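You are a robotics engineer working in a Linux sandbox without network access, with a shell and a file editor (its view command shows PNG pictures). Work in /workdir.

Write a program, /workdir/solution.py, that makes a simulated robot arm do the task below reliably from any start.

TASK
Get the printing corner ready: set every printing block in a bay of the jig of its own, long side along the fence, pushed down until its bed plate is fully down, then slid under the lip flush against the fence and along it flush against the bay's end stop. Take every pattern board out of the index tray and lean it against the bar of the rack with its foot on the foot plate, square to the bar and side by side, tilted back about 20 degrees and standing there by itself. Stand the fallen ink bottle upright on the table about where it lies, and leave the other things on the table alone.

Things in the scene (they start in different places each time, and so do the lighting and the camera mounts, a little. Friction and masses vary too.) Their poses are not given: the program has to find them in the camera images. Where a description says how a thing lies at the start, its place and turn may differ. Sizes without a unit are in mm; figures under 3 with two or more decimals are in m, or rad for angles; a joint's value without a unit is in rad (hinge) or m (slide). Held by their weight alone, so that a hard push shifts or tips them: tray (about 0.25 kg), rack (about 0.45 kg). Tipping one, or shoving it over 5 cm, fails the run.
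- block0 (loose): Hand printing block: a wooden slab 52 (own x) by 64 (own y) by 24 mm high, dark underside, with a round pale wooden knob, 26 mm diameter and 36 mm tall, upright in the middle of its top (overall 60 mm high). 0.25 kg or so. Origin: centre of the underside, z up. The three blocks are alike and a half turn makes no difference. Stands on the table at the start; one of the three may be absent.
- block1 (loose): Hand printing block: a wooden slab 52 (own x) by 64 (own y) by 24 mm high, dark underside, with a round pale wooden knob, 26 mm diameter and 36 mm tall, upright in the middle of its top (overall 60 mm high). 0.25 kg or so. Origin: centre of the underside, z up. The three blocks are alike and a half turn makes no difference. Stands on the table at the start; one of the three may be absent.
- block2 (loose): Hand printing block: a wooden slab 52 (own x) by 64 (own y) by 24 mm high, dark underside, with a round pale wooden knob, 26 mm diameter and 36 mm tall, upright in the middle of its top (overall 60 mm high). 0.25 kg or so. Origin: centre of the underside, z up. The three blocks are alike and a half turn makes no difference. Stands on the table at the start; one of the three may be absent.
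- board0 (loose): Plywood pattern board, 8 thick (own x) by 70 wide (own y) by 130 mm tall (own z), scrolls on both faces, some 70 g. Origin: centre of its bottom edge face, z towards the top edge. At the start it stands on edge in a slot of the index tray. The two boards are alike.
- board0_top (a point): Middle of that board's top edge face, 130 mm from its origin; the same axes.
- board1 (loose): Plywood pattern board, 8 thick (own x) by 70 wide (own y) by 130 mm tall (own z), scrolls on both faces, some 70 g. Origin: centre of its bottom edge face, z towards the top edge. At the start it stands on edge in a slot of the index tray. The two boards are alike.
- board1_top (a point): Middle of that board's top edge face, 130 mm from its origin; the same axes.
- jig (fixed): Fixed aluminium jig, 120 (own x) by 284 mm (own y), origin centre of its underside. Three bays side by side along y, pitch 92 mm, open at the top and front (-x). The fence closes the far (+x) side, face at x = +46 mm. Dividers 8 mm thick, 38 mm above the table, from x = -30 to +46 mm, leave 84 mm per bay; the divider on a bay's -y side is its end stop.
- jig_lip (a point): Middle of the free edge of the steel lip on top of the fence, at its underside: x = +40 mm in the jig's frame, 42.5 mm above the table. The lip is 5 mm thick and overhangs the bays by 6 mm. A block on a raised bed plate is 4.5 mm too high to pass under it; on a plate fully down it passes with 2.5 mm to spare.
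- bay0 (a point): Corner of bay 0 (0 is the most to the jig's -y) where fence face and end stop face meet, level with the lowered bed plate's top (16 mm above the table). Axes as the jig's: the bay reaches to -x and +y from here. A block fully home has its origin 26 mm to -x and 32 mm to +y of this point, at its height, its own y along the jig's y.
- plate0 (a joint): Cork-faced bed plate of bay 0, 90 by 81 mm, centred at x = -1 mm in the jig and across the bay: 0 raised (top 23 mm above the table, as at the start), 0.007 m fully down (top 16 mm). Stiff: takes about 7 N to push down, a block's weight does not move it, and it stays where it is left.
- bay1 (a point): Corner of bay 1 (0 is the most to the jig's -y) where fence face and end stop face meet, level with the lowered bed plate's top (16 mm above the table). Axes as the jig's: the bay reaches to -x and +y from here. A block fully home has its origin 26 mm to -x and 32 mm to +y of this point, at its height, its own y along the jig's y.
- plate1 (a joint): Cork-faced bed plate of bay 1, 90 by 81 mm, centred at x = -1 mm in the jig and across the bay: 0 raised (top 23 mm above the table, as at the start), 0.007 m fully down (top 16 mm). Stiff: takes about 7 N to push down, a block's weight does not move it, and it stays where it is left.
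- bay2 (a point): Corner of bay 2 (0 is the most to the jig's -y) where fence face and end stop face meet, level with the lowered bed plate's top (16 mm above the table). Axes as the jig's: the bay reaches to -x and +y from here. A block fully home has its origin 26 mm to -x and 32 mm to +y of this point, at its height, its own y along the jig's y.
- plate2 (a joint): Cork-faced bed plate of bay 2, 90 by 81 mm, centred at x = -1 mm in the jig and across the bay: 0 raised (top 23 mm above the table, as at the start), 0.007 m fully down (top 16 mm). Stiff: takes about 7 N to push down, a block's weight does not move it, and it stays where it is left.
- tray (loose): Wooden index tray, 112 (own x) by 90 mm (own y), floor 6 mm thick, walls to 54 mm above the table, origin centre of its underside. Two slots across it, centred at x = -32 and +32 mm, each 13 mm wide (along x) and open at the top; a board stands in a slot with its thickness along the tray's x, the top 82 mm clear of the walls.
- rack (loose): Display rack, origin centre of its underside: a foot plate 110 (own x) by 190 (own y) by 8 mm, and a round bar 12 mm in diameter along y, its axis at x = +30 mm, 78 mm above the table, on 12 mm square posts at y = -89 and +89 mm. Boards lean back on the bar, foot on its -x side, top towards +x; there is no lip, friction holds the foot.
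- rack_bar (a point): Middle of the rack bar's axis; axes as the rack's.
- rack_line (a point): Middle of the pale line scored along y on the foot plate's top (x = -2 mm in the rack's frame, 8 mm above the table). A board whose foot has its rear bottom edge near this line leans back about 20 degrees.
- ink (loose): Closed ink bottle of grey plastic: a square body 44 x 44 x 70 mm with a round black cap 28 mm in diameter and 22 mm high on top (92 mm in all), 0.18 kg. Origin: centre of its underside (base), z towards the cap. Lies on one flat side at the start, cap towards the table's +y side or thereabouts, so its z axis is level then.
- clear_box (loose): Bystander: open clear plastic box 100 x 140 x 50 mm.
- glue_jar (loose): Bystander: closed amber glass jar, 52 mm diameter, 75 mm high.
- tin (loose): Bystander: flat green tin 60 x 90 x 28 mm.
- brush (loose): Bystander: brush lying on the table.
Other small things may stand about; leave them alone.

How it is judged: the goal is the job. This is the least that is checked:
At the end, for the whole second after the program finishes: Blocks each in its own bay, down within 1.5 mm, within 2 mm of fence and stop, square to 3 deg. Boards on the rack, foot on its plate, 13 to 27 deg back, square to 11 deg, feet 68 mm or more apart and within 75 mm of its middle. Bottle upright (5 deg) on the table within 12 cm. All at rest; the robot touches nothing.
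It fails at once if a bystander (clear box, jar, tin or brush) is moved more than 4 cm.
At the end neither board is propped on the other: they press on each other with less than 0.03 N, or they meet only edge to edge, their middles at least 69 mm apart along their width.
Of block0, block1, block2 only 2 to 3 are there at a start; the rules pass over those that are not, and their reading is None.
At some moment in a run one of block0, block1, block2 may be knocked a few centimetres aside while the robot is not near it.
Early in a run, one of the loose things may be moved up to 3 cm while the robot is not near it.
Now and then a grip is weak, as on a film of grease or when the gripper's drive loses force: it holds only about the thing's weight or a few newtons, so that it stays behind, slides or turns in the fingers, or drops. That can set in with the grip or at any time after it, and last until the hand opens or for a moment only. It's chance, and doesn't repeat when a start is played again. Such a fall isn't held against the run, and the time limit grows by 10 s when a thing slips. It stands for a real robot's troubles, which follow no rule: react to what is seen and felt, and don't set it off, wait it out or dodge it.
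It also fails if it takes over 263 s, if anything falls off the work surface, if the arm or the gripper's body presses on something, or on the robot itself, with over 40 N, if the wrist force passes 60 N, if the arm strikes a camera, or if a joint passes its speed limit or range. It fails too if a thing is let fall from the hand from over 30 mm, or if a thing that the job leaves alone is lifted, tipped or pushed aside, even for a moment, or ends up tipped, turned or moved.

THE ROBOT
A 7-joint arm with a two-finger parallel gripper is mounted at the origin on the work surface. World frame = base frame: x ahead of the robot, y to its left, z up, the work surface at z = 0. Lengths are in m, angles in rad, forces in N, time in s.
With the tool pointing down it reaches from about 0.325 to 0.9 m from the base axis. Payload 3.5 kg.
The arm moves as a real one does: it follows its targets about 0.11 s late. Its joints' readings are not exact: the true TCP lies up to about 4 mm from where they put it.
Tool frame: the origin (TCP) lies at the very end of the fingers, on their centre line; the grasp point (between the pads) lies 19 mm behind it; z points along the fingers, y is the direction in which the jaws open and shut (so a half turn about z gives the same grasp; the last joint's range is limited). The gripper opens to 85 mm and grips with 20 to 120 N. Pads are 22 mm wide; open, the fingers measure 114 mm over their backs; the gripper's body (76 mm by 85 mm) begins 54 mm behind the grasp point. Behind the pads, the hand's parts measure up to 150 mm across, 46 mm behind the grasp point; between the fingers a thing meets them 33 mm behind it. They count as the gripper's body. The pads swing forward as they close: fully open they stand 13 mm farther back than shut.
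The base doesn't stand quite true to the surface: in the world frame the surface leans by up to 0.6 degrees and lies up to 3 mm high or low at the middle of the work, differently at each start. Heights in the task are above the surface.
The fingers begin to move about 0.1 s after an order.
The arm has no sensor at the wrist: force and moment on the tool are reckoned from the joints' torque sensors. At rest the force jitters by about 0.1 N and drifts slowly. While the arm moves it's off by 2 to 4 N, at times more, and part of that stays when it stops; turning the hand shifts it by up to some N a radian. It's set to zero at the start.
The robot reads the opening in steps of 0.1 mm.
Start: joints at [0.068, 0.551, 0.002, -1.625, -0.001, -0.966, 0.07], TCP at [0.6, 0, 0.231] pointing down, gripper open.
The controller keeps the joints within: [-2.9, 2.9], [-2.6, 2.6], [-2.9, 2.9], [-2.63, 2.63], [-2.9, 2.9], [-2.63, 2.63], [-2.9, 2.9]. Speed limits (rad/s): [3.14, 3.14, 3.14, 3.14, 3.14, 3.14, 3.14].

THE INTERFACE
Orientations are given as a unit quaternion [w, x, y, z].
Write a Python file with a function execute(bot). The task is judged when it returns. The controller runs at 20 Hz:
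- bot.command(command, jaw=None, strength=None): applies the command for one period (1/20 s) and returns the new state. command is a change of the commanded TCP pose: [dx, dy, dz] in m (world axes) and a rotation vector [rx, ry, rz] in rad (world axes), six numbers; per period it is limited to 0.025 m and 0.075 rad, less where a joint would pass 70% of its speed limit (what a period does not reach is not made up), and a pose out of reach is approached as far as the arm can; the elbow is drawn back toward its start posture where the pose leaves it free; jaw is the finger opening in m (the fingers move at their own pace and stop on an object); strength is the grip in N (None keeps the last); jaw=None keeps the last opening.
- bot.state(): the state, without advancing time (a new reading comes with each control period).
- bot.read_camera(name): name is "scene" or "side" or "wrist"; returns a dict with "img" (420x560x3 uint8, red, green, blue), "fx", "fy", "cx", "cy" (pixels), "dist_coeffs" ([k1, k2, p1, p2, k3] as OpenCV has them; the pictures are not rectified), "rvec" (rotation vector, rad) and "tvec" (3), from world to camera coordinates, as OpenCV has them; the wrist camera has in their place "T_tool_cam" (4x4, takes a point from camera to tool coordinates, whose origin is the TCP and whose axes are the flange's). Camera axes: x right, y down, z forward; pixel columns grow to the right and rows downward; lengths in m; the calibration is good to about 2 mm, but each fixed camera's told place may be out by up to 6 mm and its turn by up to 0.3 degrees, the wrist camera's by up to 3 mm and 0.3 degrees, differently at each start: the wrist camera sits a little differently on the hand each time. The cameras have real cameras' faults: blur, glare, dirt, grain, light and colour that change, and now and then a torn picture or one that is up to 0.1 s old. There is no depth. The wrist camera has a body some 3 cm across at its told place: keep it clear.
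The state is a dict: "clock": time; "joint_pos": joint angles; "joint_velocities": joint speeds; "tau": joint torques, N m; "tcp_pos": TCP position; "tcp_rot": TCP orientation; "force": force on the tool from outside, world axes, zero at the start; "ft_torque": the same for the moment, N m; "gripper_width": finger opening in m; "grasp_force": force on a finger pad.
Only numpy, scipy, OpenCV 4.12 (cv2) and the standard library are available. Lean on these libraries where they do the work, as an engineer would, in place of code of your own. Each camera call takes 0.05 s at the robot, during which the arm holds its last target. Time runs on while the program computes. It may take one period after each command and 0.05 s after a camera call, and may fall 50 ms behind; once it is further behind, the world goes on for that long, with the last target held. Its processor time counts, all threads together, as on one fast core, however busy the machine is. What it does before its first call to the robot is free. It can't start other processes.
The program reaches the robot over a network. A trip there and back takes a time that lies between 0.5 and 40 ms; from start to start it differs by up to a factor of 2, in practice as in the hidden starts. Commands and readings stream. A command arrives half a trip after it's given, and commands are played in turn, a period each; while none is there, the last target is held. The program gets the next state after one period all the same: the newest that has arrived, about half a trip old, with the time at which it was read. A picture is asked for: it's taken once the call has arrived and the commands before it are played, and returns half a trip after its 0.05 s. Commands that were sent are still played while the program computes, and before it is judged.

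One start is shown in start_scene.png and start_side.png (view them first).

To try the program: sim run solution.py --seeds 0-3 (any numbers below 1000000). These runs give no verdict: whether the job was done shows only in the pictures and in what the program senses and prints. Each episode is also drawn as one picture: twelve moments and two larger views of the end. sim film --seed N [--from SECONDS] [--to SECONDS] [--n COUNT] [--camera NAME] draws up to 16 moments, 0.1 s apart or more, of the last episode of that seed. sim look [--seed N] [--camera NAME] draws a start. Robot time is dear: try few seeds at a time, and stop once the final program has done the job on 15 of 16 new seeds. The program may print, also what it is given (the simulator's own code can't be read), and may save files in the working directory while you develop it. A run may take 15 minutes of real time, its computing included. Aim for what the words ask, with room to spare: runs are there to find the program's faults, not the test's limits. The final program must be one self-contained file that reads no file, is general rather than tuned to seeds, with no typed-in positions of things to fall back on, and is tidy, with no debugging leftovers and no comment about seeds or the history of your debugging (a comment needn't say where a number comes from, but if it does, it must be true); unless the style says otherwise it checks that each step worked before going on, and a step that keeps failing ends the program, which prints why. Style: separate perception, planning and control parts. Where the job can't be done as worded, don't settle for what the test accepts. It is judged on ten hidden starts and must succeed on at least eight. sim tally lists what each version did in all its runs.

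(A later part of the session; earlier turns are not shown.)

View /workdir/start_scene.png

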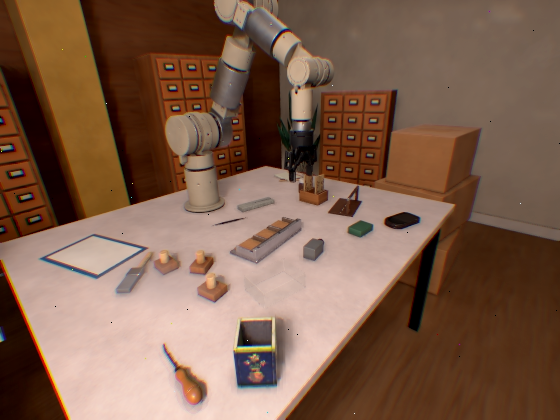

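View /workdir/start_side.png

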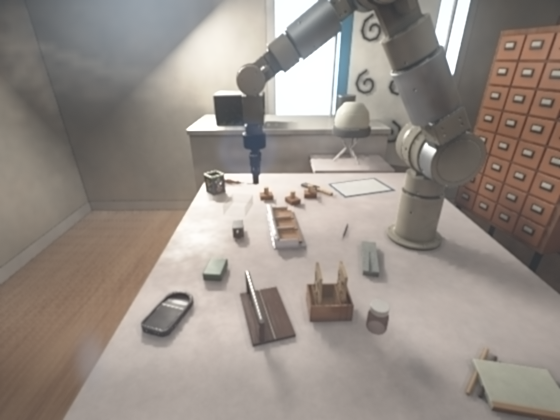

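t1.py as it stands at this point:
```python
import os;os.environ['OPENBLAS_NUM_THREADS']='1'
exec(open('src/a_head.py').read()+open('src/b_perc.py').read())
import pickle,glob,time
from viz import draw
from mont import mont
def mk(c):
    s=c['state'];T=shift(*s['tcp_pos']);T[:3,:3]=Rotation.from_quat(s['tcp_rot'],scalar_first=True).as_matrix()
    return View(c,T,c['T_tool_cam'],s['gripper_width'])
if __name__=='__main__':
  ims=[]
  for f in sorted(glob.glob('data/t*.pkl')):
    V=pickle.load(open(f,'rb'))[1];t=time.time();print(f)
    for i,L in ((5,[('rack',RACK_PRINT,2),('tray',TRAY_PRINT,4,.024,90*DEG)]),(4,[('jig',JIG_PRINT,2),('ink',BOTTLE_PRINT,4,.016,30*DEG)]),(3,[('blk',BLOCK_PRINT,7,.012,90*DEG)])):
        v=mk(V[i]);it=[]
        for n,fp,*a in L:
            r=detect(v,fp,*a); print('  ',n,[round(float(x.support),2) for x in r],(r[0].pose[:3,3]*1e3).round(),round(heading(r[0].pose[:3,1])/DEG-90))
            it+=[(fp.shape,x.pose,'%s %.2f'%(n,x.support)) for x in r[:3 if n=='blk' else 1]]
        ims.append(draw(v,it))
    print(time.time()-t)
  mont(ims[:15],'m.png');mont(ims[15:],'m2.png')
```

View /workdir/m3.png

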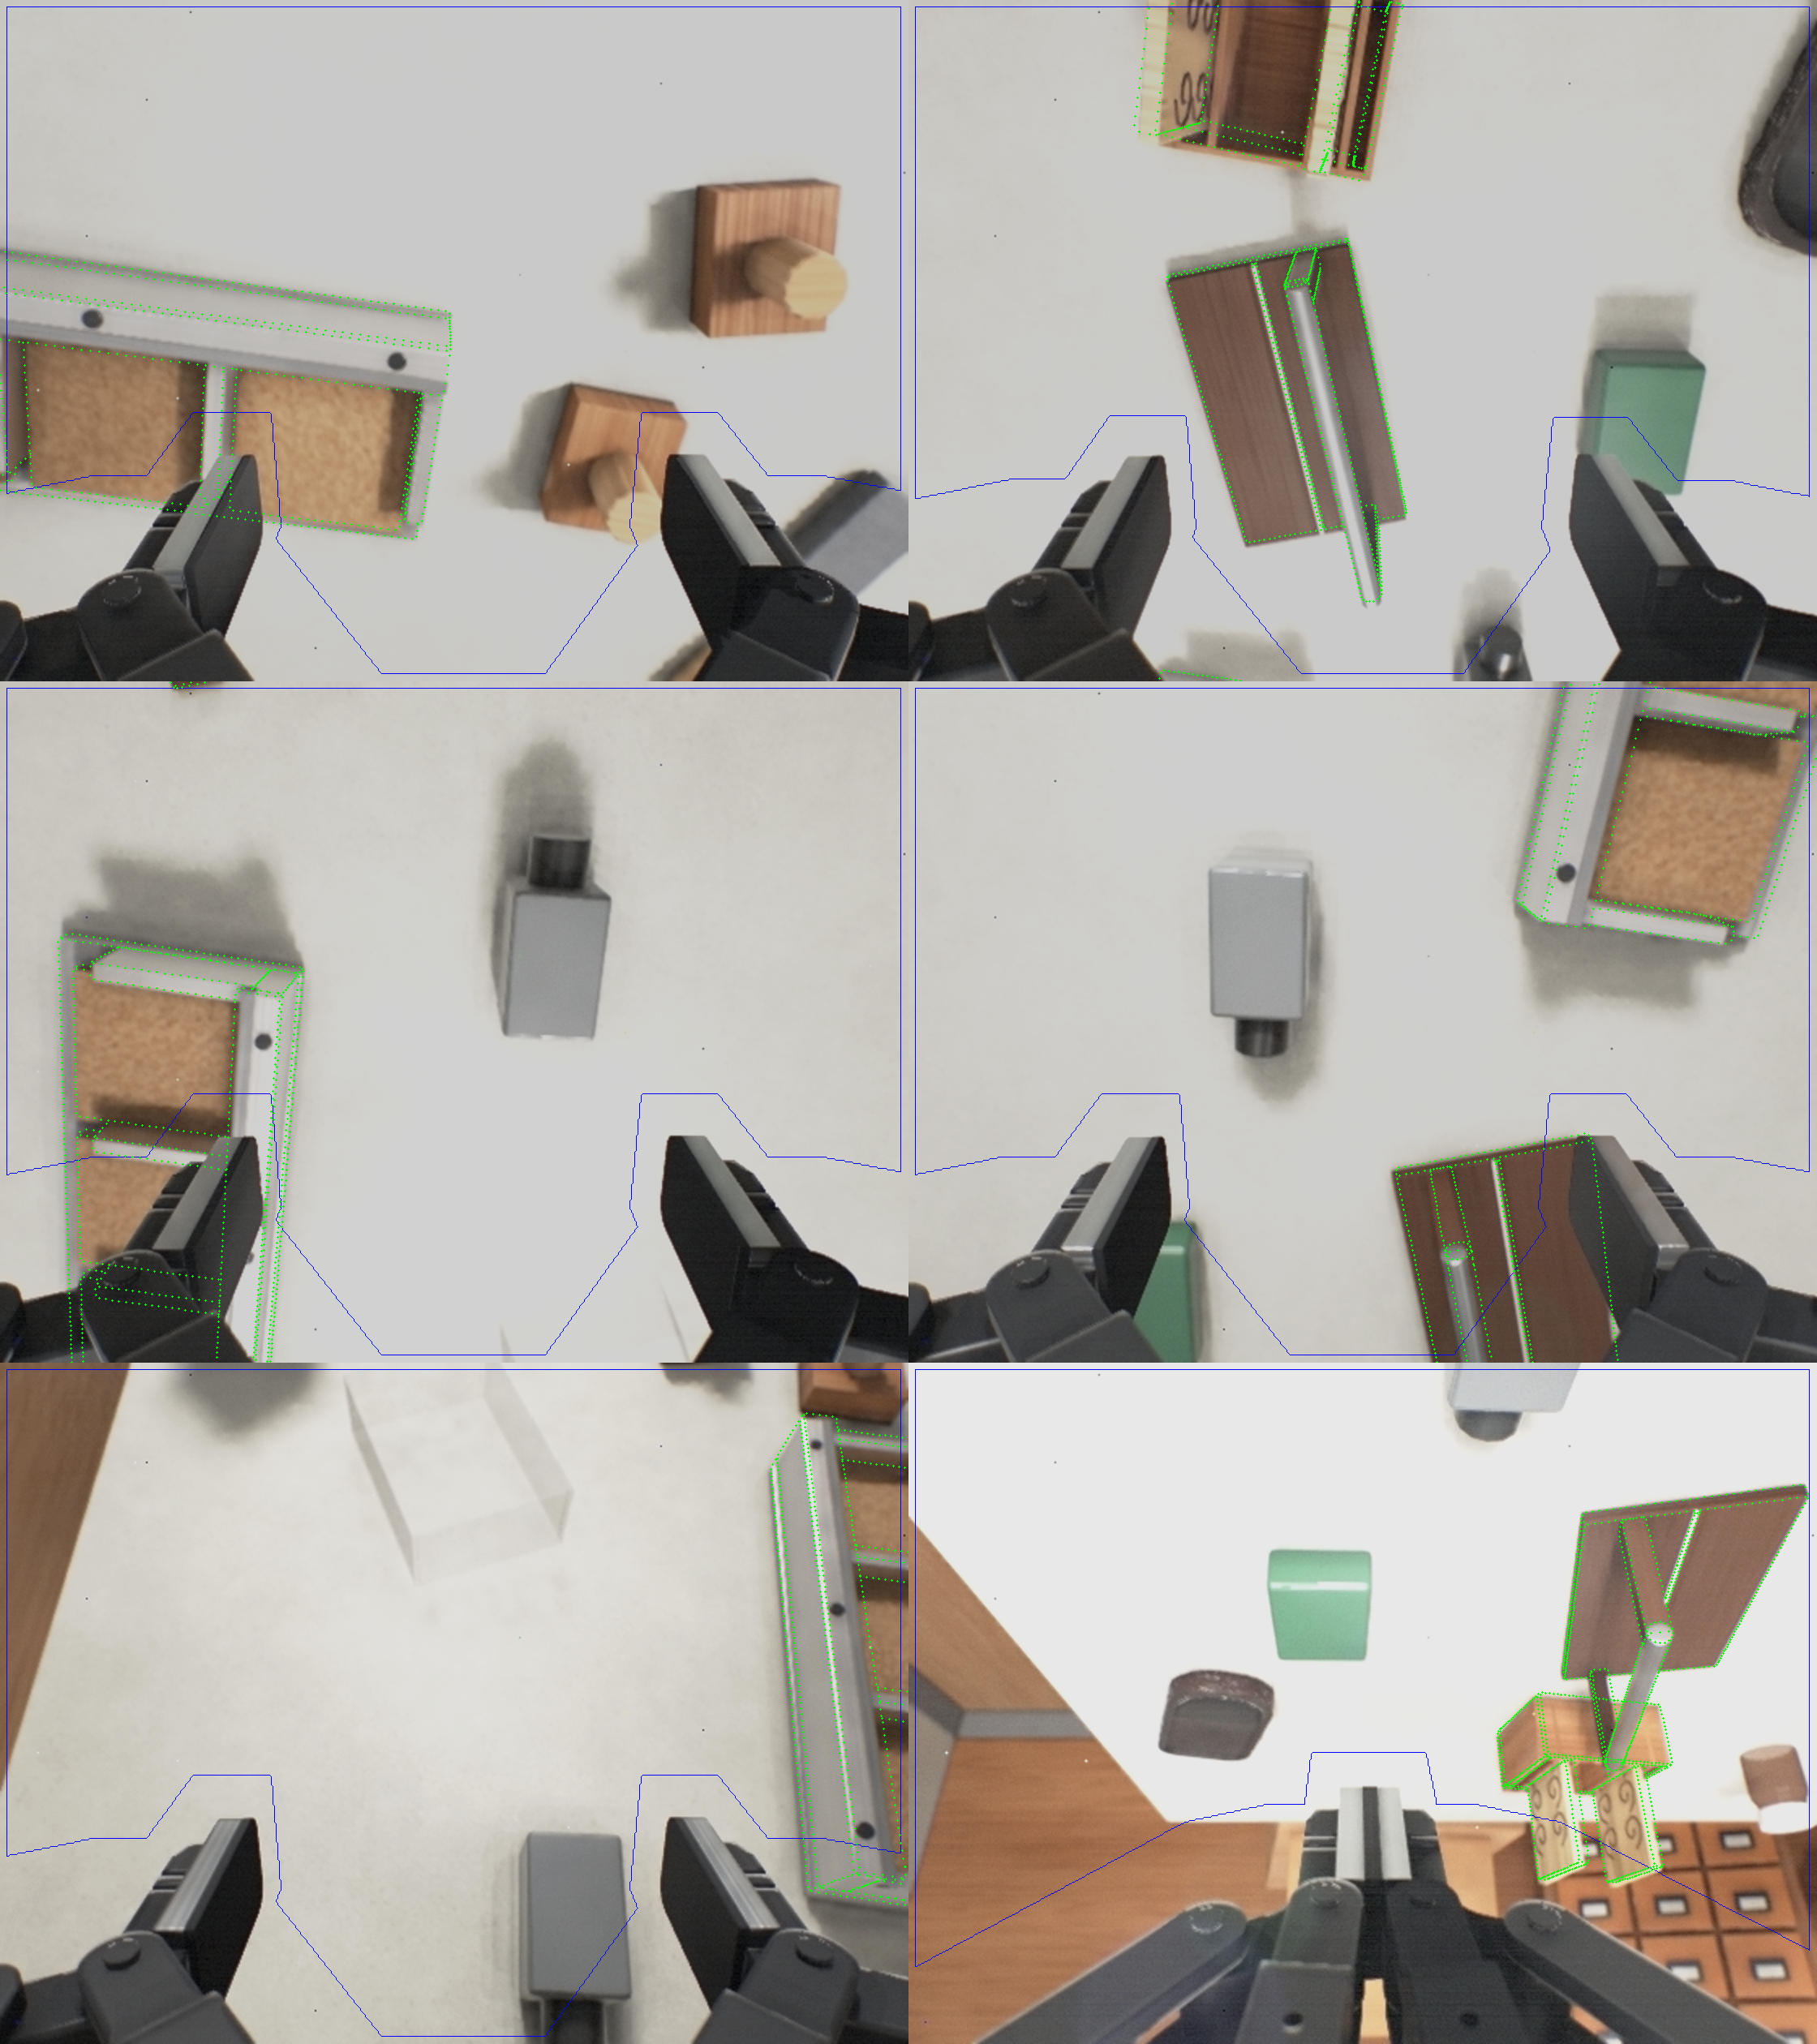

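```bash
cd /workdir; cat > t3.py <<'E'
from t1 import *
Vs=[pickle.load(open(f,'rb'))[1] for f in sorted(glob.glob('data/t*.pkl'))]
vj=[mk(V[4]) for V in Vs]; vt=[mk(V[5]) for V in Vs]
J=[detect(v,JIG_PRINT,1)[0].pose for v in vj]
def jig(base=10,fx=60,lx=60,pb=17):
    return Shape(box(-60, 60, -142, 142, 0, base), box(46, fx, -142, 142, base, 42.5),box(40, lx, -142, 142, 42.5, 47.5),*(box(-30, 46, y - 4, y + 4, base, 38) for y in (-138, -46, 46, 138)), *(box(-46, 44, y - 40.5, y + 40.5, pb, 23) for y in BAY_Y))
v0=[mk(V[2]) for V in Vs]
J0=[locate(v,jig(8,58,58),p,.012,0).pose for v,p in zip(v0,J)]
for a in [(10,60,60,17),(10,58,58,17),(10,57,57,17),(10,56,56,17),(8,58,58,17),(8,56,56,17),(6,56,56,17),(6,58,58,17),(8,56,56,15),(8,56,56,19)]:
    s=jig(*a); print(a,np.mean([refine([v],s,p,resting_slack(p)).support for v,p in zip(vj,J)]).round(3),np.mean([refine([v],s,p,resting_slack(p)).support for v,p in zip(v0,J0)]).round(3))
def rect(v,T,z,R=(80,80),s=3):
    x,y=np.meshgrid(np.arange(-R[0],R[0],1/s),np.arange(-R[1],R[1],1/s))
    im=cv2.remap(v.image,v.project(apply(T,np.dstack([x,y,x*0+z])*MM)).astype(np.float32),None,cv2.INTER_CUBIC)
    im=np.clip(im*(230/np.median(v.image)),0,255).astype(np.uint8)
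    im[::10*s,::10*s]=(0,255,0); im[1::10*s,::10*s]=(0,255,0);im[::10*s,1::10*s]=(0,255,0);return im
T=[detect(v,TRAY_PRINT,3,.024,90*DEG)[0].pose for v in vt]
ims=[rect(vt[i],T[i],54) for i in (1,2,8,9)]+[rect(v0[i],J0[i],47.5) for i in (3,6,8,4)]
for i in (3,5,8,9):
    v=vj[i]; im=np.dstack([(v.grey*160).astype(np.uint8)]*3)
    for k,f in enumerate(propose(v,BOTTLE_PRINT,8)): cv2.putText(im,str(k),tuple(v.project(f[:3,3]).astype(int).tolist()),0,.6,(255,0,0),2)
    ims.append(cv2.resize(im,(480,480)))
mont(ims,'m.png',4)
E
python3 t3.py
```

View /workdir/m.png

```text
(10, 60, 60, 17) 0.883 0.736
(10, 58, 58, 17) 0.891 0.823
(10, 57, 57, 17) 0.893 0.845
(10, 56, 56, 17) 0.873 0.794
(8, 58, 58, 17) 0.892 0.823
(8, 56, 56, 17) 0.871 0.798
(6, 56, 56, 17) 0.868 0.821
(6, 58, 58, 17) 0.894 0.828
(8, 56, 56, 15) 0.871 0.797
(8, 56, 56, 19) 0.871 0.798
```

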